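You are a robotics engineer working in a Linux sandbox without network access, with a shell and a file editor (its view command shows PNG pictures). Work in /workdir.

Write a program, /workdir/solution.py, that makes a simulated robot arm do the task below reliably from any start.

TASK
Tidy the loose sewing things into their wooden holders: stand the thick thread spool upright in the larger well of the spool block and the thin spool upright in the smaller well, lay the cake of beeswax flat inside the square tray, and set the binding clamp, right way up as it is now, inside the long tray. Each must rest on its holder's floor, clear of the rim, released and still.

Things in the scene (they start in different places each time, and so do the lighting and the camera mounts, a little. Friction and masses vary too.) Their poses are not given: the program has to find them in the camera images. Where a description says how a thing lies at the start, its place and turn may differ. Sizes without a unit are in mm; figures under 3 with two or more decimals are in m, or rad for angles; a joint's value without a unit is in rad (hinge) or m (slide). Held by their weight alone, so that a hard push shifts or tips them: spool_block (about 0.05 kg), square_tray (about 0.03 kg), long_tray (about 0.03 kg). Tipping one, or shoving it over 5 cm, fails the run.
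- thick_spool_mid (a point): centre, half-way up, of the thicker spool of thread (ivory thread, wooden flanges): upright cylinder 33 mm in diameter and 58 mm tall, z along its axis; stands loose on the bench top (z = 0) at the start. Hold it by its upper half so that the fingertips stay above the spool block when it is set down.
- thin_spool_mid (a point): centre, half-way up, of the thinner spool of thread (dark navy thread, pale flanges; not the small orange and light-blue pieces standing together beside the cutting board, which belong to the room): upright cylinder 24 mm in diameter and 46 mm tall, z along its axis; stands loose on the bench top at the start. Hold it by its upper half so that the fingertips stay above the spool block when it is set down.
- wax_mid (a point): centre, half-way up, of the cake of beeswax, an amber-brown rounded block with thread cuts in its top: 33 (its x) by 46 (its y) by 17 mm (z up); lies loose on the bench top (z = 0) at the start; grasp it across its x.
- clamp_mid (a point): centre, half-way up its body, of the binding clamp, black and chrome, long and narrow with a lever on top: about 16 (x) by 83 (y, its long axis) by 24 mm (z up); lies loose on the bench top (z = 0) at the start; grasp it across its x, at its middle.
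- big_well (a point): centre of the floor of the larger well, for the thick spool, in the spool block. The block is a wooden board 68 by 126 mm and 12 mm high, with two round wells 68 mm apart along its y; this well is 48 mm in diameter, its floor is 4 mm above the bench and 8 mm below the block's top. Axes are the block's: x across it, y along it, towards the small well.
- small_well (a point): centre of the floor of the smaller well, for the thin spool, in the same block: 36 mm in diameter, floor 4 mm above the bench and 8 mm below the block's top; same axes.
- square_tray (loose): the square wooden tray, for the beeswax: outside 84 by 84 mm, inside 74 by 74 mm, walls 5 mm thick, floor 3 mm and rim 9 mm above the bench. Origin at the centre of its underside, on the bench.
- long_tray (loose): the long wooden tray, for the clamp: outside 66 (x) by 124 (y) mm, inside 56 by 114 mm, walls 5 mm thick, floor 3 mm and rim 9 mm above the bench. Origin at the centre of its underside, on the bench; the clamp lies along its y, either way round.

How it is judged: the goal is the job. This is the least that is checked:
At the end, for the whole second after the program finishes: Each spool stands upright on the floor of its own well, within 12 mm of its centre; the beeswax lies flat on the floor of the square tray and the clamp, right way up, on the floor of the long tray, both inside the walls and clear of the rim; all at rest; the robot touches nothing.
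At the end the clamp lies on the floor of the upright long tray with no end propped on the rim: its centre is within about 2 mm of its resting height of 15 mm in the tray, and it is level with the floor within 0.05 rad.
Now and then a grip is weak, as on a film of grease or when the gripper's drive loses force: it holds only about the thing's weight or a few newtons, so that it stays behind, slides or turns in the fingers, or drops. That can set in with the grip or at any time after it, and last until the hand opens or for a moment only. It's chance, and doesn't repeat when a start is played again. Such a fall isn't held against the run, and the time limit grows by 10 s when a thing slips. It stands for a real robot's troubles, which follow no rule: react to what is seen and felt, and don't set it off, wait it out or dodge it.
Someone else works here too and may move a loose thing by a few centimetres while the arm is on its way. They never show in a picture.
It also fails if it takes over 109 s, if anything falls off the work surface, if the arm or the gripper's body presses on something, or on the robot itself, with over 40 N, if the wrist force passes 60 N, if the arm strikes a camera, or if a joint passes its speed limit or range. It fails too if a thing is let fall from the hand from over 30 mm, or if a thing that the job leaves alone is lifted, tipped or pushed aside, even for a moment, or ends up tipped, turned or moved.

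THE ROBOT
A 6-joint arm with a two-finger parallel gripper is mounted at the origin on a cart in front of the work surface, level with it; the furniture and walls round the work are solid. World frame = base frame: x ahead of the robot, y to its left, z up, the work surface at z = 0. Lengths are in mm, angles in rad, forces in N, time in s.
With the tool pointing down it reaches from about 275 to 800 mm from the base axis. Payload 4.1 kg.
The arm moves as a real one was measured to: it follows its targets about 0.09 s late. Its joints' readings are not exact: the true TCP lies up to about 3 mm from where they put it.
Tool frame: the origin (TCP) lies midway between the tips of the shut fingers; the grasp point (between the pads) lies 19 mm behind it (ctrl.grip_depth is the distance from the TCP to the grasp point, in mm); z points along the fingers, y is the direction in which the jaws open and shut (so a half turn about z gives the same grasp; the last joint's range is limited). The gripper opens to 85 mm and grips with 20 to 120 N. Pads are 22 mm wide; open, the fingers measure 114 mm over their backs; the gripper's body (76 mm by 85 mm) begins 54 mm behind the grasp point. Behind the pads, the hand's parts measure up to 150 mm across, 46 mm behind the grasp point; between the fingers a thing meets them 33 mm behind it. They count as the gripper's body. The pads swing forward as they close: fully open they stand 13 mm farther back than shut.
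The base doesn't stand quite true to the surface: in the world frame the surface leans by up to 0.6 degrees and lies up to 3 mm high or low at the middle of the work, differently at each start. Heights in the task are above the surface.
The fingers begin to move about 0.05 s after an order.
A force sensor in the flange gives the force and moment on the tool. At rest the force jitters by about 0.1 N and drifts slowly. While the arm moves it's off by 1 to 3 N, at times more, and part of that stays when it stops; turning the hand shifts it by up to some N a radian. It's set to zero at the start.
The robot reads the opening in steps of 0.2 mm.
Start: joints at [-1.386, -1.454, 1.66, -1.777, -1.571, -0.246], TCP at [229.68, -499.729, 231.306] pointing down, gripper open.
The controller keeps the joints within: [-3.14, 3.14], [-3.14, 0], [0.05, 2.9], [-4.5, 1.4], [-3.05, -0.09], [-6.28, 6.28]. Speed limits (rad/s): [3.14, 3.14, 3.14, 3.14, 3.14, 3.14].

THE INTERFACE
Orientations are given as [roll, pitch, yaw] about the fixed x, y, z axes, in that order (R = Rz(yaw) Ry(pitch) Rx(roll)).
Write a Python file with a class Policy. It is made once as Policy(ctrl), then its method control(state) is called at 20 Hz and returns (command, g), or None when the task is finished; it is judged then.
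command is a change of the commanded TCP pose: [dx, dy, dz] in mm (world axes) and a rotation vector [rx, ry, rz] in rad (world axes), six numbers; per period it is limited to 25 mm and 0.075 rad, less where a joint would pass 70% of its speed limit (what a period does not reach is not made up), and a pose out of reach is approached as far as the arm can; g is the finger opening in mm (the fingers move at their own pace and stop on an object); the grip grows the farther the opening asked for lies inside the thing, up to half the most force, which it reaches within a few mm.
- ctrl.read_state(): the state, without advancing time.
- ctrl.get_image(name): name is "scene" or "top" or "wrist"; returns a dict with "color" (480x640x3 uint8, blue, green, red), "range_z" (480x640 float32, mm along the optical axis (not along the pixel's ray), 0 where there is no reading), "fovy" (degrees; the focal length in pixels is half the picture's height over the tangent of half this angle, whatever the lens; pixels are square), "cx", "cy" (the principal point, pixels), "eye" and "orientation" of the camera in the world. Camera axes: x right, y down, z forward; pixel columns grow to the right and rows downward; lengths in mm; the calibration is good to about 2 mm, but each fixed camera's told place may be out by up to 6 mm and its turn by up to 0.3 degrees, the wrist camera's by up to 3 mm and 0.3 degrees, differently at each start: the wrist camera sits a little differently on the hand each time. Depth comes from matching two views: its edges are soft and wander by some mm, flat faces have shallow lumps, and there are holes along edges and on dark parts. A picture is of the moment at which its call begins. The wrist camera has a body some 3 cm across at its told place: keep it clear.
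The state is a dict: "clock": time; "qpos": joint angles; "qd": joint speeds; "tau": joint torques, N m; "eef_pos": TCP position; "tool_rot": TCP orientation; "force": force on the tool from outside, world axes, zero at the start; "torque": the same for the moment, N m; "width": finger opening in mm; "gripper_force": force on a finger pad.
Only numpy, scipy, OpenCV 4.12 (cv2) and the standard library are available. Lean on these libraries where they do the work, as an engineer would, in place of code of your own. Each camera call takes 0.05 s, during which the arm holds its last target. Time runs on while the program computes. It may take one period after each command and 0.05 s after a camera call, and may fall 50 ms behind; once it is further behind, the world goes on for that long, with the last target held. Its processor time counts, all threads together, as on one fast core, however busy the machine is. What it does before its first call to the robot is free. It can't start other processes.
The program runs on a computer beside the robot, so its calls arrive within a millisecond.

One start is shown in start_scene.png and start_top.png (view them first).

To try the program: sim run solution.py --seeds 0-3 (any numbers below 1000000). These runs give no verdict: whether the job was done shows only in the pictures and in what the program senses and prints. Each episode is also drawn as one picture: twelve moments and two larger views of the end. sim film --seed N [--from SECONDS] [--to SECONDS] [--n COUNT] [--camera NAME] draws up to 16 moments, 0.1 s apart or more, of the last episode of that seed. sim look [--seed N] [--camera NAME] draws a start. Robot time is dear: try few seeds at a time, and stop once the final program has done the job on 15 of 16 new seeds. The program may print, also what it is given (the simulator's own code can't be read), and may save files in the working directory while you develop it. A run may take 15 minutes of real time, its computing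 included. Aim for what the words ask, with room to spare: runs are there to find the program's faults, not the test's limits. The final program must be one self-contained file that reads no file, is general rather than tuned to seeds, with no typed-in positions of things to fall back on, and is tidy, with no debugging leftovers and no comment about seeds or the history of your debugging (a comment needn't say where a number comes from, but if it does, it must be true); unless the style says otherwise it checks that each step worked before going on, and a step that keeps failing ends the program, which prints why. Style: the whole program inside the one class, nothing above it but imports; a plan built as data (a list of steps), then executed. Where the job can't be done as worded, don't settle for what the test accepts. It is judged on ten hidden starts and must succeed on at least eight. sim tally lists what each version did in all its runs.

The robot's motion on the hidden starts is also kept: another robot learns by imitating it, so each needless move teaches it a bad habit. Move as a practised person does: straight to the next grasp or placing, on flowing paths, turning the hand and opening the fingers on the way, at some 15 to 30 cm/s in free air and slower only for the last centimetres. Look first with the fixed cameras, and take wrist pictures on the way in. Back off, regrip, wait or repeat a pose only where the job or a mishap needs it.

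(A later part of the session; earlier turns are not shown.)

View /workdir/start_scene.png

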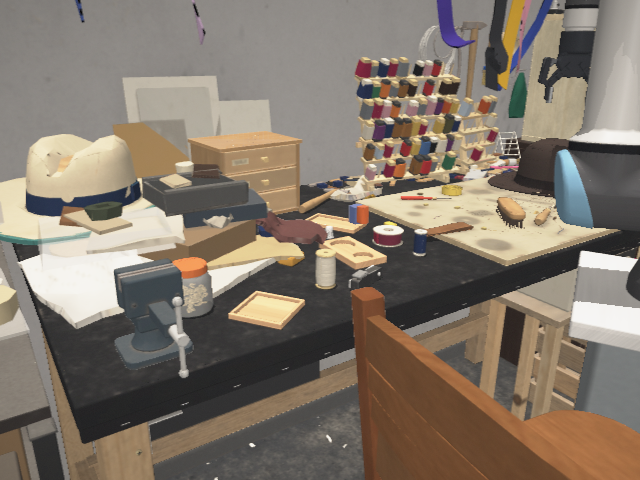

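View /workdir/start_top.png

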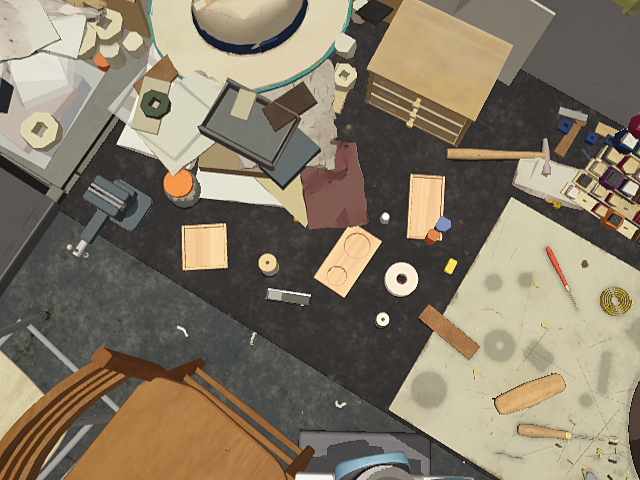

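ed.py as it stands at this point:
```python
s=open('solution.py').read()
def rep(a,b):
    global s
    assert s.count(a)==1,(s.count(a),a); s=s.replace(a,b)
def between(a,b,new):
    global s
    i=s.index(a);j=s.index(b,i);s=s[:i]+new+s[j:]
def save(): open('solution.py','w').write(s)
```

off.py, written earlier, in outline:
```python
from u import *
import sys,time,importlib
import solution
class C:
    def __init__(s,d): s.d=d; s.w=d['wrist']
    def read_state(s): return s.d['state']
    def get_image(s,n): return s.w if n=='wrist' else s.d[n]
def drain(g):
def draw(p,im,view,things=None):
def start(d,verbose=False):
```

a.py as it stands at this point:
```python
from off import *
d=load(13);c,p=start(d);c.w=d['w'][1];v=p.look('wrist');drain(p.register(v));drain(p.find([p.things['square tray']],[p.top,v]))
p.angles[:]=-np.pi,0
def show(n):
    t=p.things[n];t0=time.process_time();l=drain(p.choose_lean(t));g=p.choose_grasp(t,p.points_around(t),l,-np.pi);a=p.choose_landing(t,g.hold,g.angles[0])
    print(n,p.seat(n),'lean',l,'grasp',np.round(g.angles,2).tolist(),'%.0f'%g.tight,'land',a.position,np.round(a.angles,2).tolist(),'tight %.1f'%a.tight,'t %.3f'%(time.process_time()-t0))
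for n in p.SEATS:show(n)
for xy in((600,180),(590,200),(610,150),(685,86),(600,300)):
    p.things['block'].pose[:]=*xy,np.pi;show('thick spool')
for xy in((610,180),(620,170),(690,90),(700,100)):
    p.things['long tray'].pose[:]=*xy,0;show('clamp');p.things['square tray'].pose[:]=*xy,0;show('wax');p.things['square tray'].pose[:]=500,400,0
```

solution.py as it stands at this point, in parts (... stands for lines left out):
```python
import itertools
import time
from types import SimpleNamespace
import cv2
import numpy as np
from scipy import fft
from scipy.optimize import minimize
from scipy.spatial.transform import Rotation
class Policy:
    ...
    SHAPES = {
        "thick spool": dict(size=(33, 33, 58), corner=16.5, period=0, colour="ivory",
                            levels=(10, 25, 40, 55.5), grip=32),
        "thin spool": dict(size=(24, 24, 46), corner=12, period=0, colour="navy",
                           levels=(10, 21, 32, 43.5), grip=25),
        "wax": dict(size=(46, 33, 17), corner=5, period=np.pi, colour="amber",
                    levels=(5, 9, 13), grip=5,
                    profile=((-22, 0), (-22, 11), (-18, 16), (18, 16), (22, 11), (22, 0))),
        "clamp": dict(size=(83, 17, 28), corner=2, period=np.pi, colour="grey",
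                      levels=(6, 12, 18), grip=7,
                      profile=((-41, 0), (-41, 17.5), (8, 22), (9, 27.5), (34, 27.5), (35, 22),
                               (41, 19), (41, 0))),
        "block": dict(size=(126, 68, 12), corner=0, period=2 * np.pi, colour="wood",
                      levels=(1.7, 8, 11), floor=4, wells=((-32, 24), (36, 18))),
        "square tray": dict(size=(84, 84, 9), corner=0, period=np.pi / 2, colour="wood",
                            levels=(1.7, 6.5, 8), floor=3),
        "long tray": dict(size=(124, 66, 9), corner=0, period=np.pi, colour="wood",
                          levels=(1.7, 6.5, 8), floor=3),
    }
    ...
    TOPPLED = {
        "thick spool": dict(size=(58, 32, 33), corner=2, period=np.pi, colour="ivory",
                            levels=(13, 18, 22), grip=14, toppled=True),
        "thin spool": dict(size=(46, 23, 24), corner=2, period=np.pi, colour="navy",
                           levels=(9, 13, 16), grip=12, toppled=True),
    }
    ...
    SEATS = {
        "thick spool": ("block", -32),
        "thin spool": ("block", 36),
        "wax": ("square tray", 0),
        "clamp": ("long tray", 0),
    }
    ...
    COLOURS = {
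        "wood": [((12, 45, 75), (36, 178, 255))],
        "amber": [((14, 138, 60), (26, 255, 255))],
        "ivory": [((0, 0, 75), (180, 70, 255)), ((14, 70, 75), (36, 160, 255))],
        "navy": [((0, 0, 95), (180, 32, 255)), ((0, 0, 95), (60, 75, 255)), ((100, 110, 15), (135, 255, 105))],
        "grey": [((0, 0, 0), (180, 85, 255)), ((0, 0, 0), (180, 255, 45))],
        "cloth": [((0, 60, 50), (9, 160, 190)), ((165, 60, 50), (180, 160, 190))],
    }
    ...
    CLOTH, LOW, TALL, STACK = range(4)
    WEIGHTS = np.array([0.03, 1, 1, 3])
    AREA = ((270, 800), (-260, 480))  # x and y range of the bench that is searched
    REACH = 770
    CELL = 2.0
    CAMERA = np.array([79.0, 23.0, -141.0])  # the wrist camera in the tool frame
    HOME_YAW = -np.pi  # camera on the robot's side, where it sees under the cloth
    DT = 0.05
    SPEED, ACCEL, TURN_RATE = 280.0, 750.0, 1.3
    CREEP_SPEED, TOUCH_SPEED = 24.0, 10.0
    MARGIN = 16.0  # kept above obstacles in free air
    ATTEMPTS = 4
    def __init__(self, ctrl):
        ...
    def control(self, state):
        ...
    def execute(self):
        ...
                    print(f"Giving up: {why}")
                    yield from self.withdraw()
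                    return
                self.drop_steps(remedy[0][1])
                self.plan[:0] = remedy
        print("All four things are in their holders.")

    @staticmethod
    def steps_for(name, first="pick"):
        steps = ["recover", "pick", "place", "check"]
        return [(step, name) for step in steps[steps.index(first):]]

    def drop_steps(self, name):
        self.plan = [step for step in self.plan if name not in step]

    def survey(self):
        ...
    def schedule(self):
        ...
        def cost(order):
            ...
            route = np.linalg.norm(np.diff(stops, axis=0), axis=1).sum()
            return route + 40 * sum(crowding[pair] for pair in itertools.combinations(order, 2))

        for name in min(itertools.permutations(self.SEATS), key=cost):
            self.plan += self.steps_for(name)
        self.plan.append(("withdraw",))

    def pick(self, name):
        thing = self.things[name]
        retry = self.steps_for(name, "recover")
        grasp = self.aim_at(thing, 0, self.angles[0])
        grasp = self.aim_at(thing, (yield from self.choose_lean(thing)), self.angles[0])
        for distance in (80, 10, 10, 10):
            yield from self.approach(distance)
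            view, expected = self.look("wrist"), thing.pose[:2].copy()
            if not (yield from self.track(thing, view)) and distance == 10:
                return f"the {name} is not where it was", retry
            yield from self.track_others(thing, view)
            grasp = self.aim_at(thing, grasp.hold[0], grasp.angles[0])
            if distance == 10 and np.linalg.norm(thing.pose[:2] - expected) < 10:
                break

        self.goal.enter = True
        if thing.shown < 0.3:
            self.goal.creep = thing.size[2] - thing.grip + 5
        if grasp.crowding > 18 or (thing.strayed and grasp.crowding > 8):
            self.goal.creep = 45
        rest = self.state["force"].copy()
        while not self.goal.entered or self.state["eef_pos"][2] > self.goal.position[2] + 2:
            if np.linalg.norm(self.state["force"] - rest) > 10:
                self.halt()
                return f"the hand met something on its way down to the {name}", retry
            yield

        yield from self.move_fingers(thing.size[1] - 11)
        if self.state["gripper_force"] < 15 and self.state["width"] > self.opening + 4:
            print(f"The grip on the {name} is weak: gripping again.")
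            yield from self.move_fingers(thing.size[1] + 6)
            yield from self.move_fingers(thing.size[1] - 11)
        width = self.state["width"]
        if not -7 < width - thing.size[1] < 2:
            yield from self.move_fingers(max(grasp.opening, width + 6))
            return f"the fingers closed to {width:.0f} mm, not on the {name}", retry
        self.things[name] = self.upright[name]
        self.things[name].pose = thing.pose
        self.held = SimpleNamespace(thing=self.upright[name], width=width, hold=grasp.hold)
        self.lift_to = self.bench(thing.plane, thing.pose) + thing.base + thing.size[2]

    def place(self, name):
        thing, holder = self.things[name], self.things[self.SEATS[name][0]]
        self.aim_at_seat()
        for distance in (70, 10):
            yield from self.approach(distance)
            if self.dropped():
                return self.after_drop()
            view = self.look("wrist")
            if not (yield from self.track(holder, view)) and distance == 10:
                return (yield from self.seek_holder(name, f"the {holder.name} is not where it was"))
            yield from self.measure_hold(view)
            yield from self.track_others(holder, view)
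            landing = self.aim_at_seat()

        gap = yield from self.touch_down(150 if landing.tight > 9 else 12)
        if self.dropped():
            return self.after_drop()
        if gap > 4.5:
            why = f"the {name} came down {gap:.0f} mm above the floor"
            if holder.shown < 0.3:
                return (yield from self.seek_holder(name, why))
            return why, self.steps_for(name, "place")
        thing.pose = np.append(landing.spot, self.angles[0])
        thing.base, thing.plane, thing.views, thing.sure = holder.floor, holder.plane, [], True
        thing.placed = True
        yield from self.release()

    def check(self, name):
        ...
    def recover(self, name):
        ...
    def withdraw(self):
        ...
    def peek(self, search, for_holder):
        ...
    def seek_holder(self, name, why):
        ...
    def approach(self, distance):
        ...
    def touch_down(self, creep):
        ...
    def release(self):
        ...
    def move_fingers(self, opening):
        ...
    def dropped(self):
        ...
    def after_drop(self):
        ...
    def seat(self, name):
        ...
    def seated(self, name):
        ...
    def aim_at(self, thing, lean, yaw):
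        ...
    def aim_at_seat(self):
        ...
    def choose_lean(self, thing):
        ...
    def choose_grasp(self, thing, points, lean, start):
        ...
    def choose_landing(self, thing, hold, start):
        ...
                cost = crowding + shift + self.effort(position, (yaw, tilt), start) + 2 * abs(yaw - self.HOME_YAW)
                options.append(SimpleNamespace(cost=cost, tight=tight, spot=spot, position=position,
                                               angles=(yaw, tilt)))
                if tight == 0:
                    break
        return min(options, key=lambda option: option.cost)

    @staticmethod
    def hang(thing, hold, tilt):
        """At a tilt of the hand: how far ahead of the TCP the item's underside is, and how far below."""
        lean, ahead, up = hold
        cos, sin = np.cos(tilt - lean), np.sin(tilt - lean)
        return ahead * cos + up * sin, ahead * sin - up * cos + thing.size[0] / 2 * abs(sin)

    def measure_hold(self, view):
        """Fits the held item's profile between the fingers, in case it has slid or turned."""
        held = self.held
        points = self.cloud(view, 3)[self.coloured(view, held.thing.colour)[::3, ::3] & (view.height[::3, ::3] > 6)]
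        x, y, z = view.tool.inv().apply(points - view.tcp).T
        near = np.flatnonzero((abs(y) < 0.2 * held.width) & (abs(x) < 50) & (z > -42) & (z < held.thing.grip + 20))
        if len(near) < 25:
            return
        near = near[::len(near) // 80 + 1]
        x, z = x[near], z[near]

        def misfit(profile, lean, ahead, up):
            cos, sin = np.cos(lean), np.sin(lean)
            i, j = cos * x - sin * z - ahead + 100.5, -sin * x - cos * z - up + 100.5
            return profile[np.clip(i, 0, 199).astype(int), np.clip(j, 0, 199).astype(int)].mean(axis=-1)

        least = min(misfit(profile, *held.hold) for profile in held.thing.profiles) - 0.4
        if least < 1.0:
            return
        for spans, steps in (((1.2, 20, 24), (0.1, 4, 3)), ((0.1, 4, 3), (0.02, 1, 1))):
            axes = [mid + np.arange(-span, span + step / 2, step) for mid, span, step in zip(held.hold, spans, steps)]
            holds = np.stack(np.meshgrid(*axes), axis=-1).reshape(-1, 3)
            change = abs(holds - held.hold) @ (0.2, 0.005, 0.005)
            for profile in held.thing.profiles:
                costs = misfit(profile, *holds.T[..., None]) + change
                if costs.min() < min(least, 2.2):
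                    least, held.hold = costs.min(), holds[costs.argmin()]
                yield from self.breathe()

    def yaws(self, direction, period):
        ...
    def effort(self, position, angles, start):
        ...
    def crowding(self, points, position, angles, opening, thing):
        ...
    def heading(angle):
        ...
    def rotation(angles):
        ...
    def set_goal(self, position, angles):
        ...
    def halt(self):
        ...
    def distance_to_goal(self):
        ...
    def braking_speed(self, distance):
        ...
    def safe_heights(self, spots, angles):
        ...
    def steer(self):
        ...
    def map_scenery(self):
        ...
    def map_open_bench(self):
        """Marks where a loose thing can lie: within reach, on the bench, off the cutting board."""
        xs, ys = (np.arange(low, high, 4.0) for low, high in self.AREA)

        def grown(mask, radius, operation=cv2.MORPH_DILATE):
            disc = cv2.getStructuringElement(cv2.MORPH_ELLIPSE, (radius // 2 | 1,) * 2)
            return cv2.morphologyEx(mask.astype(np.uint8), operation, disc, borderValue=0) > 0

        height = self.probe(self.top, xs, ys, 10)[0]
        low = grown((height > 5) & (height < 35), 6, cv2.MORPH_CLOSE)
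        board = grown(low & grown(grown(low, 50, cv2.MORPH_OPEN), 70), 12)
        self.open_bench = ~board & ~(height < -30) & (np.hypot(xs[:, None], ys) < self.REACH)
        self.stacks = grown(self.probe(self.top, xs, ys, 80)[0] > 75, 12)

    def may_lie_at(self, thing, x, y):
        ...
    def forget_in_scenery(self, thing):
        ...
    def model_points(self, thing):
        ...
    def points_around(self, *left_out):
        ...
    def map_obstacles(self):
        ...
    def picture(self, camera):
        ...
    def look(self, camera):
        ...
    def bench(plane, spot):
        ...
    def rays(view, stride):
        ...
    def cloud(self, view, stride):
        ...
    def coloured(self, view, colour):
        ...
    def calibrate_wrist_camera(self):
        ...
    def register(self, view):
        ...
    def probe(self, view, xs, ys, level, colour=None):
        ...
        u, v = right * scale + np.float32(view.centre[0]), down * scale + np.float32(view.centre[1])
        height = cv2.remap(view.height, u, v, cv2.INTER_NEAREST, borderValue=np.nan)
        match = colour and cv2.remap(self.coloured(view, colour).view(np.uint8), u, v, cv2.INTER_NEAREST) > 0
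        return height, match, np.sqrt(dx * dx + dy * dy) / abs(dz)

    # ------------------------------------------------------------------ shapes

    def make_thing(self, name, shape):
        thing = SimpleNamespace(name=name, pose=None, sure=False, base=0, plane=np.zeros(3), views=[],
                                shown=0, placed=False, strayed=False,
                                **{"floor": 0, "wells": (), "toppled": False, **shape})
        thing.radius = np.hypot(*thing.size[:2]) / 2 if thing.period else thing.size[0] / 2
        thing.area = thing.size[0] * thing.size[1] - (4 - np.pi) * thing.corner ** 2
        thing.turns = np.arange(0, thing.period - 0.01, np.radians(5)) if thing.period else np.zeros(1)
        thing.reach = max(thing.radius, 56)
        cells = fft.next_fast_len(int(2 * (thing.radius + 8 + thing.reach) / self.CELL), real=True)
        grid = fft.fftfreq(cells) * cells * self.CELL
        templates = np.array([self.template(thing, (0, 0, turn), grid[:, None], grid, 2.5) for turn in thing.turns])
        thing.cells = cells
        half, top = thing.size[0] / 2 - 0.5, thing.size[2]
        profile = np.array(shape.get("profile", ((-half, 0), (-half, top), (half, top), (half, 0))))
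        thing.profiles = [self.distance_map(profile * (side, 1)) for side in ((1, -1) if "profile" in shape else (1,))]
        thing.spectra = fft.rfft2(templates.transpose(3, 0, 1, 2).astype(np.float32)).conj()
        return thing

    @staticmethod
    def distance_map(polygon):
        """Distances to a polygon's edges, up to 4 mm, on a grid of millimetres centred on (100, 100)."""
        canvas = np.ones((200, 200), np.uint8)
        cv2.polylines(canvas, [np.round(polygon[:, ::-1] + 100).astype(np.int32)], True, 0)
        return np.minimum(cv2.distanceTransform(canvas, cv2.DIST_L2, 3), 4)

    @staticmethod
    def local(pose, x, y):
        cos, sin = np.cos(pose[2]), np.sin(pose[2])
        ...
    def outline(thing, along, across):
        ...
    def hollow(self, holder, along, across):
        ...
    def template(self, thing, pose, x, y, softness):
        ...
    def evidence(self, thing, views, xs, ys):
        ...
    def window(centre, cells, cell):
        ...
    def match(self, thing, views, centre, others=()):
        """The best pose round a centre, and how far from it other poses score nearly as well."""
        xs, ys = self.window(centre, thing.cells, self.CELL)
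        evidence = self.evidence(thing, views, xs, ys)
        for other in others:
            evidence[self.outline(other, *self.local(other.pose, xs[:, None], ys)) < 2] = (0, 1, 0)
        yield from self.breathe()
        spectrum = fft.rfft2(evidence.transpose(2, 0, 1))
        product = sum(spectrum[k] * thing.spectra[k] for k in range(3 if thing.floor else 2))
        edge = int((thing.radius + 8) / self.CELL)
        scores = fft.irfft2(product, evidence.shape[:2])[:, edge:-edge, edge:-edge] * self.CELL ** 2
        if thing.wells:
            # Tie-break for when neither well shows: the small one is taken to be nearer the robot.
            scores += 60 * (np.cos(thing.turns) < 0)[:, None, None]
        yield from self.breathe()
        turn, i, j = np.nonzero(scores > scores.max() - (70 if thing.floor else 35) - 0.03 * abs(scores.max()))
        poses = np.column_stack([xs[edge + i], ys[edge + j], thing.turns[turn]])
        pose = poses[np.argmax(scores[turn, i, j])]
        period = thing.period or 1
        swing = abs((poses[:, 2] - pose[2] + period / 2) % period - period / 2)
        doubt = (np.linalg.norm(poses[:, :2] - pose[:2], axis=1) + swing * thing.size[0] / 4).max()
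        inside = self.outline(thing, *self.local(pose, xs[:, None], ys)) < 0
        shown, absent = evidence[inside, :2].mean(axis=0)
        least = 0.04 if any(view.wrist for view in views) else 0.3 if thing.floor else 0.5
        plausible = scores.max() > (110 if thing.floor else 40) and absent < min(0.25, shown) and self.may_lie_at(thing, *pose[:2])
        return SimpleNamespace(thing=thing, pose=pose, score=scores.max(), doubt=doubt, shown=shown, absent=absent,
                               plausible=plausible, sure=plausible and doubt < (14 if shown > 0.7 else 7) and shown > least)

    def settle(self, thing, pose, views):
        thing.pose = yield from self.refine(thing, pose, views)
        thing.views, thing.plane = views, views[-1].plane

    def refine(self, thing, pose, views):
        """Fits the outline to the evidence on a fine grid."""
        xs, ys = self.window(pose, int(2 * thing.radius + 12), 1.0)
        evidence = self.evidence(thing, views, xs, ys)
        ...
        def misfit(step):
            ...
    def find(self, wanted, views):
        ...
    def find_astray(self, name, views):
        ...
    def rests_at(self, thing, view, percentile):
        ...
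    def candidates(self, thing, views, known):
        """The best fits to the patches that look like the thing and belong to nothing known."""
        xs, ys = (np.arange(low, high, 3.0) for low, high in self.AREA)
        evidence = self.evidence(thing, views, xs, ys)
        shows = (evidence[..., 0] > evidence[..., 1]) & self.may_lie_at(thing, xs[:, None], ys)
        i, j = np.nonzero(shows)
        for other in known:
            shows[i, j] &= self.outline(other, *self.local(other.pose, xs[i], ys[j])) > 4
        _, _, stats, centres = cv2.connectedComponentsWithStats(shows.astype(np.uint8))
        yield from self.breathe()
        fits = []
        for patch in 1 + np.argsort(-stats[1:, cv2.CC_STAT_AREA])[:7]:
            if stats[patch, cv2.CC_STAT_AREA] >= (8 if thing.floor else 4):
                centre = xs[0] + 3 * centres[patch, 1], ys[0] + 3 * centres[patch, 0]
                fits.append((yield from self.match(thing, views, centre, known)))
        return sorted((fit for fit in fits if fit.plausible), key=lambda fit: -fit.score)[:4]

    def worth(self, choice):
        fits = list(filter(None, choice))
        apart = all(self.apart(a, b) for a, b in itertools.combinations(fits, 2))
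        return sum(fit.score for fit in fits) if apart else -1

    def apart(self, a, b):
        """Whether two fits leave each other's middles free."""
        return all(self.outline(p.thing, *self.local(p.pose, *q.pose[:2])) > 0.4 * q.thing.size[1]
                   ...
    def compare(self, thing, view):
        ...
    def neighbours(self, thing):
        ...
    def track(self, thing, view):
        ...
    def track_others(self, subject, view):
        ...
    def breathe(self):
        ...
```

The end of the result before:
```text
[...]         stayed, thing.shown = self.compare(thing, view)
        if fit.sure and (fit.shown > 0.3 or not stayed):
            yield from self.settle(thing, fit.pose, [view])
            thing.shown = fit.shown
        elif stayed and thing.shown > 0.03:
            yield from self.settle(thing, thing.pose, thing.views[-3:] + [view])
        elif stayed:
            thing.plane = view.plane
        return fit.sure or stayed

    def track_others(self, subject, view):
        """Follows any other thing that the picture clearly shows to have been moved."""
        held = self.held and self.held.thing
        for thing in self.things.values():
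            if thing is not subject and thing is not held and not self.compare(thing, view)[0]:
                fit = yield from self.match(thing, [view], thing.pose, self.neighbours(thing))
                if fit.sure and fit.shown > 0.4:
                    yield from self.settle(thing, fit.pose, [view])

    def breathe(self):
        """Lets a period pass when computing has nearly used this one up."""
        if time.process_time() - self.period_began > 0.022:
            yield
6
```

```bash
cd /workdir; python3 - <<'E'
from ed import *
between('''        low = grown((height > 5)''','''        self.open_bench = ~board''','''        middle = grown(grown((height > 5) & (height < 35), 6, cv2.MORPH_CLOSE), 50, cv2.MORPH_OPEN)
        _, labels = cv2.connectedComponents((middle | ((height > 7) & (height < 15))).astype(np.uint8))
        board = np.isin(labels, labels[middle]) & grown(middle, 70)
''')
rep("self.open_bench = ~board & ~(height < -30) &","self.open_bench = ~board & grown(height > -30, 12) &")
between("        least = 0.04 if any","    def settle",'''        least = 0.04 if any(view.wrist for view in views) else 0.3 if thing.floor else 0.5
        plausible = best > (110 if thing.floor else 40) and absent < min(0.25, shown)
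        sure = plausible and shown > least and doubt < (14 if shown > 0.7 else 7)
        return SimpleNamespace(thing=thing, pose=pose, score=best, doubt=doubt, shown=shown, absent=absent,
                               plausible=plausible, sure=sure)

''')
rep('''        turn, i, j = np.nonzero(scores > scores.max() - (70 if thing.floor else 35) - 0.03 * abs(scores.max()))''',
'''        best = scores.max()
        turn, i, j = np.nonzero(scores > best - (70 if thing.floor else 35) - 0.03 * abs(best))''')
rep('''        return sorted((fit for fit in fits if fit.plausible), key=lambda fit: -fit.score)[:4]''',
'''        fits = [fit for fit in fits if fit.plausible and self.may_lie_at(thing, *fit.pose[:2])]
        return sorted(fits, key=lambda fit: -fit.score)[:4]''')
between("    def make_thing(","    @staticmethod\n    def distance_map",'''    def make_thing(self, name, shape):
        """A thing with its state, its outline templates for every turn, and its side profiles."""
        thing = SimpleNamespace(**{"floor": 0, "wells": (), "toppled": False, "profile": None, **shape})
        thing.name, thing.pose, thing.base, thing.plane, thing.views = name, None, 0, np.zeros(3), []
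        thing.shown, thing.sure, thing.placed, thing.strayed = 0, False, False, False
        length, width, top = thing.size
        thing.radius = np.hypot(length, width) / 2 if thing.period else length / 2
        thing.area = length * width - (4 - np.pi) * thing.corner ** 2

        thing.turns = np.arange(0, thing.period - 0.01, np.radians(5)) if thing.period else np.zeros(1)
        span = 2 * (thing.radius + 8 + max(thing.radius, 56))
        thing.cells = fft.next_fast_len(int(span / self.CELL), real=True)
        grid = fft.fftfreq(thing.cells) * thing.cells * self.CELL
        templates = [self.template(thing, (0, 0, turn), grid[:, None], grid, 2.5) for turn in thing.turns]
        thing.spectra = fft.rfft2(np.array(templates, np.float32).transpose(3, 0, 1, 2)).conj()

        half = length / 2 - 0.5
        profile = np.array(thing.profile or ((-half, 0), (-half, top), (half, top), (half, 0)))
        sides = (1, -1) if thing.profile else (1,)
        thing.profiles = [self.distance_map(profile * (side, 1)) for side in sides]
        return thing

''')
rep('''        points = self.cloud(view, 3)[self.coloured(view, held.thing.colour)[::3, ::3] & (view.height[::3, ::3] > 6)]
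''','''        raised = self.coloured(view, held.thing.colour)[::3, ::3] & (view.height[::3, ::3] > 6)
        points = self.cloud(view, 3)[raised]
''')
rep('''            axes = [mid + np.arange(-span, span + step / 2, step) for mid, span, step in zip(held.hold, spans, steps)]''',
'''            axes = [mid + np.arange(-span, span + step / 2, step)
                    for mid, span, step in zip(held.hold, spans, steps)]''')
rep('''    def settle(self, thing, pose, views):
''','''    def settle(self, thing, pose, views):
        """Adopts a refined pose, and keeps the pictures it rests on."""
''')
rep('''    def worth(self, choice):
''','''    def worth(self, choice):
        """The joint score of one fit per thing, or -1 if two of them claim the same place."""
''')
rep('''        grasp = self.aim_at(thing, 0, self.angles[0])
''','''        self.aim_at(thing, 0, self.angles[0])
''')
rep('''    def pick(self, name):
''','''    def pick(self, name):
        """Flies to the item, looking on the way in (again if it had been moved), and grips it."""
''')
rep('''    def place(self, name):
''','''    def place(self, name):
        """Carries the item to its holder, looking at both on the way in, and sets it down by touch."""
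''')
save()
E
awk 'length>115{print FNR": "$0}' solution.py; OPENBLAS_NUM_THREADS=1 python3 off.py | cut -d' ' -f1,2,7- ; cat > a.py <<'E'
from off import *
import glob
T=[]
for f in sorted(glob.glob('rec/*.pkl')):
    try: r=pickle.load(open(f,'rb'))
    except Exception: continue
    for im in r['pics']: im['range_z']=im['range_z'].astype('f4')
    d=dict(wrist=r['pics'][0],top=r['pics'][1],state=r['pics'][0]['state']);c,p=start(d)
    print(f,[(t.name,t.pose is not None) for t in p.things.values() if not t.sure])
    T.append(cv2.resize(draw(p,d['top'],p.top)[260:760,300:1000],None,fx=.54,fy=.54,interpolation=cv2.INTER_AREA))
while len(T)%5:T.append(T[0]*0)
cv2.imwrite('m0.png',np.vstack([np.hstack(T[i:i+5]) for i in range(0,len(T),5)]))
E
OPENBLAS_NUM_THREADS=1 python3 a.py; sed -n 305,790p solution.py
```

View /workdir/m0.png

```text
0 0.44 [660.6  95.7] []
1 0.44 -0.5 -0.2] [654.3  91.6] [('block', True)]
2 0.45 [662.4  94.9] []
3 0.45 -0.6] [654.9  99.1] []
4 0.42 -0.2] [648.8  97. ] [('square tray', True)]
5 0.43  0.5] [654.3  94. ] [('long tray', True)]
6 0.44 [651.8  92.3] [('block', True)]
7 0.37 -0.8 -0.2] [654.4  96.5] [('square tray', True)]
8 0.39 -0.5] [653.6  92.9] [('square tray', True)]
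9 0.48 [662.3  99.1] []
10 0.42 -0.6] [654.9  99.1] []
11 0.42 [648.9 101.4] [('clamp', True)]
12 0.33 1.9  0.6] [653.5  94.1] [('block', False)]
13 0.42 -0.8] [649.3  89.6] [('square tray', False)]
14 0.43 -0.7] [659.   99.2] [('long tray', True)]
15 0.37 [652.9 103.5] [('wax', False)]
rec/r310465.pkl [('wax', False)]
rec/r318385.pkl []
rec/r318518.pkl []
rec/r323067.pkl [('long tray', True)]
rec/r325977.pkl []
rec/r326422.pkl [('square tray', True)]
rec/r329605.pkl []
rec/r334177.pkl [('block', True)]
rec/r336493.pkl [('clamp', True)]
rec/r338659.pkl [('square tray', True)]
rec/r341242.pkl [('square tray', True)]
rec/r344771.pkl []
rec/r345527.pkl []
rec/r346659.pkl []
rec/r349925.pkl [('square tray', False)]
rec/r356272.pkl [('square tray', True)]
rec/r357329.pkl []
rec/r357741.pkl [('block', True)]

    def seek_holder(self, name, why):
        holder = self.things[self.SEATS[name][0]]
        yield from self.peek(lambda views: self.find([holder], list(views)), True)
        return why, None if holder.pose is None else self.steps_for(name, "place")

    def approach(self, distance):
        while self.distance_to_goal() > distance and not self.dropped():
            yield

    def touch_down(self, creep):
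        """Lowers the held item until it is felt to rest; returns how far above the floor."""
        floor = self.goal.position[2]
        self.goal.position[2] -= 3
        self.goal.enter, self.goal.creep = True, creep
        forces = []
        while not self.dropped():
            height = self.state["eef_pos"][2] - floor
            force = self.state["force"][2]
            pressed = len(forces) > 2 and force - np.median(forces[-8:]) > 3.5
            if self.goal.entered and (pressed or height < -2.7):
                self.halt()
                return height
            forces.append(force)
            yield

    def release(self):
        self.opening = self.held.width + 12
        self.held = None
        for _ in range(10):
            yield
            if self.state["width"] > self.opening - 5:
                return

    def move_fingers(self, opening):
        self.opening, widths = opening, []
        while len(widths) < 5 or (np.ptp(widths[-3:]) > 0.3 and len(widths) < 25):
            yield
            widths.append(self.state["width"])

    def dropped(self):
        return self.held is not None and self.state["width"] < self.held.width - 5

    def after_drop(self):
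        thing, self.held = self.held.thing, None
        thing.pose = np.append(self.state["eef_pos"][:2], 0)
        return f"the {thing.name} slipped from the fingers", self.steps_for(thing.name, "recover")

    def seat(self, name):
        holder, offset = self.SEATS[name]
        pose = self.things[holder].pose
        return pose[:2] + offset * self.heading(pose[2])

    def seated(self, name):
        """Whether an item stands on its holder's floor, inside the walls."""
        thing, holder = self.things[name], self.things[self.SEATS[name][0]]
        inside = self.hollow(holder, *self.local(holder.pose, *self.model_points(thing)[:, :2].T)).max() < 2
        near = np.linalg.norm(thing.pose[:2] - self.seat(name)) < 25
        return inside and near and not thing.toppled and abs(thing.base - holder.floor) < 3.5

    # ------------------------------------------------------------------ grasps
    # A hold is (lean, ahead, up): the tilt of the hand at which the item is upright, and where
    # the middle of its underside then lies from the TCP, towards the camera's side and upwards.

    def aim_at(self, thing, lean, yaw):
        grasp = self.choose_grasp(thing, self.points_around(thing), lean, yaw)
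        self.set_goal(grasp.position, grasp.angles)
        self.opening = grasp.opening
        return grasp

    def aim_at_seat(self):
        landing = self.choose_landing(self.held.thing, self.held.hold, self.angles[0])
        self.set_goal(landing.position, landing.angles)
        return landing

    def choose_lean(self, thing):
        """No lean, unless the item or its seat is so near the stack that the hand must lean away."""
        costs = {}
        for lean in (0, 0.3, 0.55):
            grasp = self.choose_grasp(thing, self.points_around(thing), lean, self.angles[0])
            yield from self.breathe()
            landing = self.choose_landing(self.upright[thing.name], grasp.hold, grasp.angles[0])
            yield from self.breathe()
            costs[lean] = grasp.cost + landing.cost + 15 * lean
            if thing.toppled or max(grasp.tight, landing.tight) < 4:
                break
        return min(costs, key=costs.get)

    def choose_grasp(self, thing, points, lean, start):
        """The turn of the hand and the opening that leave the most room for the least turning."""
        grip = max(thing.grip, 4.5 + 11 * np.sin(lean))
        holds = {lean: (lean, 0, -grip)}
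        if thing.toppled:
            # Taken at a slant, a quarter turn to the opposite slant stands the spool up.
            grip = thing.grip
            holds = {-side * np.pi / 4: (side * np.pi / 4, side * (thing.size[2] / 2 - grip), -thing.size[0] / 2)
                     for side in (1, -1)}
        spot = thing.pose[:2]
        position = np.append(spot, self.bench(thing.plane, spot) + thing.base + grip)
        options = []
        for yaw, (tilt, hold) in itertools.product(self.yaws(thing.pose[2], thing.period), holds.items()):
            for play in (20, 14, 9):
                opening = thing.size[1] + play
                crowding, tight = self.crowding(points, position, (yaw, tilt), opening, thing)
                cost = crowding + 0.3 * (20 - play) + self.effort(position, (yaw, tilt), start)
                options.append(SimpleNamespace(cost=cost + 2 * (hold[0] < 0), crowding=crowding, tight=tight,
                                               position=position, angles=(yaw, tilt), opening=opening,
                                               hold=np.array(hold, float)))
                if crowding == 0:
                    break
        return min(options, key=lambda option: option.cost)

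    def choose_landing(self, thing, hold, start):
        """Where the hand sets the item down: level, as far as that keeps the fingertips off the floor."""
        holder = self.things[self.SEATS[thing.name][0]]
        seat = self.seat(thing.name)
        for tilt in np.linspace(np.clip(hold[0], -0.9, 0.9), 0, 10):
            ahead, below = self.hang(thing, hold, tilt)
            if below - 11 * abs(np.sin(tilt)) > 3:
                break
        height = self.bench(holder.plane, seat) + holder.floor + below
        points = self.points_around(thing, holder)
        options = []
        for yaw in self.yaws(holder.pose[2], holder.period if thing.period else 0):
            for shift in (0,) if holder.wells else (0, 9):
                spot = seat + shift * self.heading(yaw)
                position = np.append(spot - ahead * self.heading(yaw), height)
                crowding, tight = self.crowding(points, position, (yaw, tilt), thing.size[1] + 10, thing)
                cost = crowding + shift + self.effort(position, (yaw, tilt), start) + 2 * abs(yaw - self.HOME_YAW)
                options.append(SimpleNamespace(cost=cost, tight=tight, spot=spot, position=position,
                                               angles=(yaw, tilt)))
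                if tight == 0:
                    break
        return min(options, key=lambda option: option.cost)

    @staticmethod
    def hang(thing, hold, tilt):
        """At a tilt of the hand: how far ahead of the TCP the item's underside is, and how far below."""
        lean, ahead, up = hold
        cos, sin = np.cos(tilt - lean), np.sin(tilt - lean)
        return ahead * cos + up * sin, ahead * sin - up * cos + thing.size[0] / 2 * abs(sin)

    def measure_hold(self, view):
        """Fits the held item's profile between the fingers, in case it has slid or turned."""
        held = self.held
        raised = self.coloured(view, held.thing.colour)[::3, ::3] & (view.height[::3, ::3] > 6)
        points = self.cloud(view, 3)[raised]
        x, y, z = view.tool.inv().apply(points - view.tcp).T
        near = np.flatnonzero((abs(y) < 0.2 * held.width) & (abs(x) < 50) & (z > -42) & (z < held.thing.grip + 20))
        if len(near) < 25:
            return
        near = near[::len(near) // 80 + 1]
        x, z = x[near], z[near]

        def misfit(profile, lean, ahead, up):
            cos, sin = np.cos(lean), np.sin(lean)
            i, j = cos * x - sin * z - ahead + 100.5, -sin * x - cos * z - up + 100.5
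            return profile[np.clip(i, 0, 199).astype(int), np.clip(j, 0, 199).astype(int)].mean(axis=-1)

        least = min(misfit(profile, *held.hold) for profile in held.thing.profiles) - 0.4
        if least < 1.0:
            return
        for spans, steps in (((1.2, 20, 24), (0.1, 4, 3)), ((0.1, 4, 3), (0.02, 1, 1))):
            axes = [mid + np.arange(-span, span + step / 2, step)
                    for mid, span, step in zip(held.hold, spans, steps)]
            holds = np.stack(np.meshgrid(*axes), axis=-1).reshape(-1, 3)
            change = abs(holds - held.hold) @ (0.2, 0.005, 0.005)
            for profile in held.thing.profiles:
                costs = misfit(profile, *holds.T[..., None]) + change
                if costs.min() < min(least, 2.2):
                    least, held.hold = costs.min(), holds[costs.argmin()]
                yield from self.breathe()

    def yaws(self, direction, period):
        """Turns of the hand that line up with a direction; any turn if the period is 0."""
        if not period:
            return self.HOME_YAW + np.radians(np.arange(-90, 91, 15))
        yaws = direction + period * np.arange(-12, 12)
        return yaws[abs(yaws - self.HOME_YAW) < 2.0]

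    def effort(self, position, angles, start):
        """The cost of turning the hand there, and of a tilt that takes the wrist out of its reach."""
        wrist = np.linalg.norm(position[:2] + 260 * np.sin(angles[1]) * self.heading(angles[0]))
        return (abs(angles[0] - start) + 1.2 * abs(angles[0] - self.HOME_YAW)
                + max(wrist - self.REACH, 300 - wrist, 0))

    def crowding(self, points, position, angles, opening, thing):
        """How far obstacles reach into a 12 mm margin round the hand: weighted, and for the stacks alone."""
        points = points[np.abs(points[:, :2] - position[:2]).max(axis=1) < 110 + 150 * max(abs(angles[1]), 0.2)]
        stacks = points[points[:, 3] == self.STACK]
        if angles[1]:
            # A tilted hand comes straight down, so it also passes the stacks' tops with its fingers.
            points = np.vstack([points] + [stacks - (0, 0, drop, 0) for drop in (35, 70, 100)])
        x, y, z = np.einsum("ij,jk->ki", points[:, :3] - position, self.rotation(angles).as_matrix())
        half = opening / 2
        # Boxes reaching back along the tool: centre x, y, half sizes x, y, and front z.
        boxes = ((0, 0, 11, half + 9, 0), (0, 0, 11, half + 15, -8), (0, 0, 18, half + 33, -42),
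                 (0, 0, 18, 70, -75), (0, 0, 38, 43, -73), (*self.CAMERA[:2], 25, 45, -120))
        room = np.min([np.maximum(np.maximum(abs(x - cx) - hx, abs(y - cy) - hy), z - front)
                       for cx, cy, hx, hy, front in boxes], axis=0)
        reach = np.array([12 - room[points[:, 3] == kind].min(initial=12) for kind in range(len(self.WEIGHTS))])
        beside = self.outline(thing, *self.local((*position[:2], angles[0]), *stacks[:, :2].T))
        reach[self.STACK] = max(reach[self.STACK], 12 - beside.min(initial=12))
        return float(reach @ self.WEIGHTS), reach[self.STACK]

    # ------------------------------------------------------------------ motion

    @staticmethod
    def heading(angle):
        return np.array([np.cos(angle), np.sin(angle)])

    @staticmethod
    def rotation(angles):
        """The hand's orientation; a positive tilt swings the fingers away from the camera's side."""
        return Rotation.from_euler("xyz", [np.pi, angles[1], angles[0]])

    def set_goal(self, position, angles):
        """The hand flies to above the goal, and goes down among things once enter is set."""
        self.goal = SimpleNamespace(position=np.array(position, float), angles=np.array(angles, float),
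                                    enter=False, entered=False, creep=0)
        self.map_obstacles()

    def halt(self):
        self.set_goal([*self.position[:2], self.state["eef_pos"][2]], self.angles)
        self.goal.enter = self.goal.entered = True
        self.velocity[:] = 0
        self.climb = 0.0

    def distance_to_goal(self):
        return max(np.linalg.norm(self.goal.position[:2] - self.position[:2]),
                   100 * np.linalg.norm(self.goal.angles - self.angles))

    def braking_speed(self, distance):
        ease = 0.06 * self.ACCEL
        return np.sqrt(1.6 * self.ACCEL * distance + ease ** 2) - ease

    def safe_heights(self, spots, angles):
        """The lowest TCP height at each spot and turn that clears the obstacles with hand and load."""
        half = max(self.opening, self.state["width"]) / 2
        yaw, cos, sin = angles[:, 0], np.cos(angles[:, 1]), np.sin(angles[:, 1])
        forward, sideways = self.heading(yaw).T, -self.heading(yaw + np.pi / 2).T
        # Discs round the fingers, their links, the body and the camera: x, y, back, depth, radius.
        discs = ((0, 0, 0, 11, half + 26), (0, 0, 42, 18, half + 48), (0, 0, 73, 38, 85),
                 (*self.CAMERA[:2], 118, 5, 60))
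        parts = [(spots + (x * cos + back * sin)[:, None] * forward + y * sideways,
                  back * cos - x * sin - depth * abs(sin), radius) for x, y, back, depth, radius in discs]
        if self.held:
            ahead, below = self.hang(self.held.thing, self.held.hold, angles[:, 1])
            parts.append((spots + ahead[:, None] * forward, -below, self.held.thing.size[0] / 2 + 14))
        needs = []
        for centres, above, radius in parts:
            x, y, z = self.obstacles
            near = ((x > centres[:, 0].min() - radius) & (x < centres[:, 0].max() + radius)
                    & (y > centres[:, 1].min() - radius) & (y < centres[:, 1].max() + radius))
            under = (centres[:, :1] - x[near]) ** 2 + (centres[:, 1:] - y[near]) ** 2 < radius ** 2
            needs.append((under * z[near]).max(axis=1, initial=0) - above)
        return np.max(needs, axis=0) + self.MARGIN

    def steer(self):
        """One period of an arch to the goal, with speed and acceleration limited."""
        goal = self.goal
        if goal is None:
            return np.zeros(6)
        lever = self.SPEED / self.TURN_RATE
        way = np.append(goal.position[:2] - self.position[:2], lever * (goal.angles - self.angles))
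        length = max(np.linalg.norm(way[:2]), np.linalg.norm(way[2:]), 1e-6)
        goal.entered = goal.entered or (goal.enter and self.distance_to_goal() < 4)

        height, run = goal.position[2], length
        if not goal.entered:
            shares = np.linspace(0, 1, int(min(length / 12, 24)) + 2)
            needs = self.safe_heights(self.position[:2] + np.outer(shares, way[:2]),
                                      self.angles + np.outer(shares, way[2:] / lever))
            if self.position[2] < self.lift_to:
                needs[0] = max(needs[0], self.lift_to + self.MARGIN / 2)
            else:
                self.lift_to = 0.0
            height = max(height, needs.max() + min(0.4 * length, 20))
            blocked = np.flatnonzero(needs > self.position[2] + self.MARGIN / 2)
            if len(blocked):
                run = length * shares[max(blocked[0] - 1, 0)]

        top_speed = self.SPEED * np.clip(3.0 - 1.1 * np.abs(self.state["qd"]).max(), 0.6, 1)
        change = way / length * min(top_speed, self.braking_speed(run)) - self.velocity
        size = max(np.linalg.norm(change[:2]), np.linalg.norm(change[2:]), 1e-6)
        self.velocity += change * min(1, self.ACCEL * self.DT / size)

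        rise = height - self.position[2]
        speed = min(0.75 * self.SPEED, self.braking_speed(abs(rise)))
        if rise < 0 and goal.entered and goal.creep:
            creep = self.TOUCH_SPEED if self.held and -rise < 4.5 else self.CREEP_SPEED
            speed = min(speed, max(creep, self.braking_speed(max(-rise - goal.creep, 0))))
        elif rise < 0 and length > 60:
            speed = min(speed, max(-rise * self.SPEED / (length - 30), 20))
        self.climb += np.clip(np.sign(rise) * speed - self.climb, -self.ACCEL * self.DT, self.ACCEL * self.DT)

        shift = np.append(self.velocity[:2], self.climb) * self.DT
        angles = self.angles + self.velocity[2:] / lever * self.DT
        turn = (self.rotation(angles) * self.rotation(self.angles).inv()).as_rotvec()
        self.position, self.angles = self.position + shift, angles
        return np.append(shift, turn)

    # ------------------------------------------------------------------ obstacles

    def map_scenery(self):
        """Lists the raised spots that the top camera sees, and finds the cloth among them."""
        view = self.top
        points = self.cloud(view, 3).reshape(-1, 3)
        height = view.height[::3, ::3].ravel()
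        cloth = self.coloured(view, "cloth")[::3, ::3].ravel() & (height > 20) & (height < 75)
        near = (view.depth[::3, ::3].ravel() > 0) & (np.hypot(points[:, 0], points[:, 1]) < self.REACH + 130)
        keep = near & (height > 7) & (height < 220) & (points[:, 0] > self.AREA[0][0])
        self.cloth = np.median(points[cloth & keep, :2], axis=0)
        kinds = np.select([cloth, height < 35, height < 108], [self.CLOTH, self.LOW, self.TALL], self.STACK)
        self.scenery = np.column_stack([points, kinds])[keep]

    def map_open_bench(self):
        """Marks where a loose thing can lie: within reach, on the bench, off the cutting board."""
        xs, ys = (np.arange(low, high, 4.0) for low, high in self.AREA)

        def grown(mask, radius, operation=cv2.MORPH_DILATE):
            disc = cv2.getStructuringElement(cv2.MORPH_ELLIPSE, (radius // 2 | 1,) * 2)
            return cv2.morphologyEx(mask.astype(np.uint8), operation, disc, borderValue=0) > 0

        height = self.probe(self.top, xs, ys, 10)[0]
        middle = grown(grown((height > 5) & (height < 35), 6, cv2.MORPH_CLOSE), 50, cv2.MORPH_OPEN)
        _, labels = cv2.connectedComponents((middle | ((height > 7) & (height < 15))).astype(np.uint8))
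        board = np.isin(labels, labels[middle]) & grown(middle, 70)
        self.open_bench = ~board & grown(height > -30, 12) & (np.hypot(xs[:, None], ys) < self.REACH)
        self.stacks = grown(self.probe(self.top, xs, ys, 80)[0] > 75, 12)

    def may_lie_at(self, thing, x, y):
        """Flat holders may reach under the stacks; items do not."""
        (x0, x1), (y0, y1) = self.AREA
        spot = (np.clip(x, x0, x1 - 1) - x0).astype(int) // 4, (np.clip(y, y0, y1 - 1) - y0).astype(int) // 4
        free = self.open_bench[spot] & (x > x0) & (y > y0) & (y < y1)
        return free if thing.floor else free & ~self.stacks[spot]

    def forget_in_scenery(self, thing):
        """Leaves a found thing out of the scenery: from now on its model stands for it."""
        own = self.outline(thing, *self.local(thing.pose, *self.scenery[:, :2].T)) < 6
        own &= (self.scenery[:, 2] < thing.size[2] + 9) & (self.scenery[:, 3] != self.CLOTH)
        self.scenery = self.scenery[~own]

    def model_points(self, thing):
        along, across = np.meshgrid(*[np.linspace(-s / 2, s / 2, int(s / 5) + 2) for s in thing.size[:2]])
        inside = self.outline(thing, along, across) < 1
        spots = (thing.pose[:2] + np.outer(along[inside], self.heading(thing.pose[2]))
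                 + np.outer(across[inside], self.heading(thing.pose[2] + np.pi / 2)))
        top = self.bench(thing.plane, thing.pose) + thing.base + thing.size[2]
        return np.column_stack([spots, np.tile([top, self.LOW if top < 35 else self.TALL], (len(spots), 1))])

    def points_around(self, *left_out):
        return np.vstack([self.scenery] + [self.model_points(thing) for thing in self.things.values()
                                           if thing.pose is not None and all(thing is not t for t in left_out)])

    def map_obstacles(self):
        """What to fly over. Tall items still on the bench get a wide berth: they may be moved."""
        held = self.held and self.held.thing
        parts = [self.points_around(held)[:, :3]]
        ring = self.heading(np.linspace(0, 2 * np.pi, 16)).T
        for thing in self.things.values():
            if thing is not held and thing.pose is not None and not thing.placed and thing.size[2] > 40:
                parts.append(np.column_stack([thing.pose[:2] + (thing.radius + 25) * ring, [thing.size[2]] * 16]))
        self.obstacles = np.vstack(parts).T.copy()

    # ------------------------------------------------------------------ pictures

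    def picture(self, camera):
        state = self.ctrl.read_state()
        image = self.ctrl.get_image(camera)
        self.period_began = time.process_time()
        wrist = camera == "wrist"
        view = SimpleNamespace(
            wrist=wrist, noise=0.7 if wrist else 2.5, blur=0.1 if wrist else 0.42,
            masks={}, eye=np.array(image["eye"], float),
            focal=240 / np.tan(np.radians(image["fovy"]) / 2), centre=(image["cx"], image["cy"]),
            axes=Rotation.from_euler("xyz", image["orientation"]).as_matrix(),
            depth=cv2.medianBlur(image["range_z"], 3 if wrist else 5),
            hsv=cv2.cvtColor(image["color"], cv2.COLOR_BGR2HSV),
            tcp=np.array(state["eef_pos"]), tool=Rotation.from_euler("xyz", state["tool_rot"]))
        if wrist:
            view.eye += view.axes @ self.camera_offset
        return view

    def look(self, camera):
        """A picture with the bench's plane fitted and each pixel's height above it."""
        view = self.picture(camera)
        points = self.cloud(view, 6)
        dark = (view.hsv[::6, ::6, 2] < 100) & (view.depth[::6, ::6] > 0) & (abs(points[..., 2]) < 15)
        points = points[dark & (np.linalg.norm(points[..., :2] - view.eye[:2], axis=-1) < 420)]
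        view.plane = np.zeros(3) if self.top is None else self.top.plane
        if len(points) > 100:
            terms = np.column_stack([points[:, :2], np.ones(len(points))])
            misfit = points[:, 2] - np.median(points[:, 2])
            for band in (6, 4, 3, 2.5):
                near = abs(misfit) < band * view.noise
                view.plane = np.linalg.lstsq(terms[near], points[near, 2], rcond=None)[0]
                misfit = points[:, 2] - self.bench(view.plane, points.T)
        slope = np.append(-view.plane[:2], 1) @ view.axes
        u, v = self.rays(view, 1)
        view.height = (view.eye[2] - self.bench(view.plane, view.eye)
                       + view.depth * (slope[0] * u + slope[1] * v + slope[2])).astype(np.float32)
        view.height[view.depth == 0] = np.nan
        if not view.wrist and self.top is not None:
            view.eye[:2] = self.top.eye[:2]
        return view

    @staticmethod
    def bench(plane, spot):
        return plane[0] * spot[0] + plane[1] * spot[1] + plane[2]

    @staticmethod
    def rays(view, stride):
        return ((np.arange(0, 640, stride) - view.centre[0]) / view.focal,
                (np.arange(0, 480, stride)[:, None] - view.centre[1]) / view.focal)

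    def cloud(self, view, stride):
        u, v = self.rays(view, stride)
        depth = view.depth[::stride, ::stride]
        return cv2.transform(np.dstack([u * depth, v * depth, depth]), np.column_stack([view.axes, view.eye]))

    def coloured(self, view, colour):
        if colour not in view.masks:
            view.masks[colour] = np.any([cv2.inRange(view.hsv, *span) for span in self.COLOURS[colour]], axis=0)
            if colour == "wood" and not view.wrist:
                view.masks[colour] &= view.hsv[..., 2] > 115  # its depth cannot tell glare from wood
        return view.masks[colour]

    def calibrate_wrist_camera(self):
        """Corrects the wrist camera's told place by where it sees the open finger pads."""
        view = self.picture("wrist")
        points = self.cloud(view, 1)[(view.depth > 0) & (view.depth < 170)]
        x, y, z = view.tool.inv().apply(points - view.tcp).T
        half, pad = self.state["width"] / 2, (z > -45) & (z < -22)
        face = pad & (x > -7) & (x < 3) & (abs(y + half) < 5)
        if face.sum() < 30:
            return
        dy = -half - np.median(y[face])
        edge = pad & (x > 6) & (abs(abs(y + dy) - half - 3.5) < 2)
        dx = 11 - np.median(x[edge]) if edge.sum() > 30 else 0
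        self.camera_offset = view.axes.T @ view.tool.apply(np.clip([dx, dy, 0], -4, 4))

    def register(self, view):
        """Shifts all that the top camera saw into line with the first good wrist picture."""
        if self.registered:
            return
        shifts = []
        for thing in sorted(self.things.values(), key=lambda thing: -thing.area):
            if thing.sure and len(shifts) < 4 and not any(seen.wrist for seen in thing.views):
                fit = yield from self.match(thing, [view], thing.pose)
                if fit.sure and fit.shown > 0.4 and np.linalg.norm(fit.pose[:2] - thing.pose[:2]) < 17:
                    shifts.append((yield from self.refine(thing, fit.pose, [view]))[:2] - thing.pose[:2])
        if len(shifts) >= 2:
            shift = np.median(shifts, axis=0)
            self.top.eye[:2] += shift
            self.scenery[:, :2] += shift
            for thing in self.things.values():
                if thing.pose is not None and not any(seen.wrist for seen in thing.views):
                    thing.pose[:2] += shift
            self.registered = view.tool.apply((0, 0, 1))[2] < -0.95  # a slanted look sees too little

    def probe(self, view, xs, ys, level, colour=None):
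        """Follows the camera's rays through a grid at a level above the bench.

        Returns the height at which each ray ends (NaN if unknown), whether it ends on the
        colour, and how far it runs sideways per mm of height.
        """
        x, y = xs[:, None].astype(np.float32), ys.astype(np.float32)
        dx, dy = x - np.float32(view.eye[0]), y - np.float32(view.eye[1])
        dz = self.bench(view.plane.astype(np.float32), (x, y)) + np.float32(level - view.eye[2])
        right, down, ahead = (a * dx + b * dy + c * dz for a, b, c in view.axes.T.astype(np.float32))
        scale = np.float32(view.focal) / np.maximum(ahead, 1)
        u, v = right * scale + np.float32(view.centre[0]), down * scale + np.float32(view.centre[1])
        height = cv2.remap(view.height, u, v, cv2.INTER_NEAREST, borderValue=np.nan)
        match = colour and cv2.remap(self.coloured(view, colour).view(np.uint8), u, v, cv2.INTER_NEAREST) > 0
        return height, match, np.sqrt(dx * dx + dy * dy) / abs(dz)

    # ------------------------------------------------------------------ shapes

    def make_thing(self, name, shape):
        """A thing with its state, its outline templates for every turn, and its side profiles."""
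        thing = SimpleNamespace(**{"floor": 0, "wells": (), "toppled": False, "profile": None, **shape})
        thing.name, thing.pose, thing.base, thing.plane, thing.views = name, None, 0, np.zeros(3), []
        thing.shown, thing.sure, thing.placed, thing.strayed = 0, False, False, False
        length, width, top = thing.size
```

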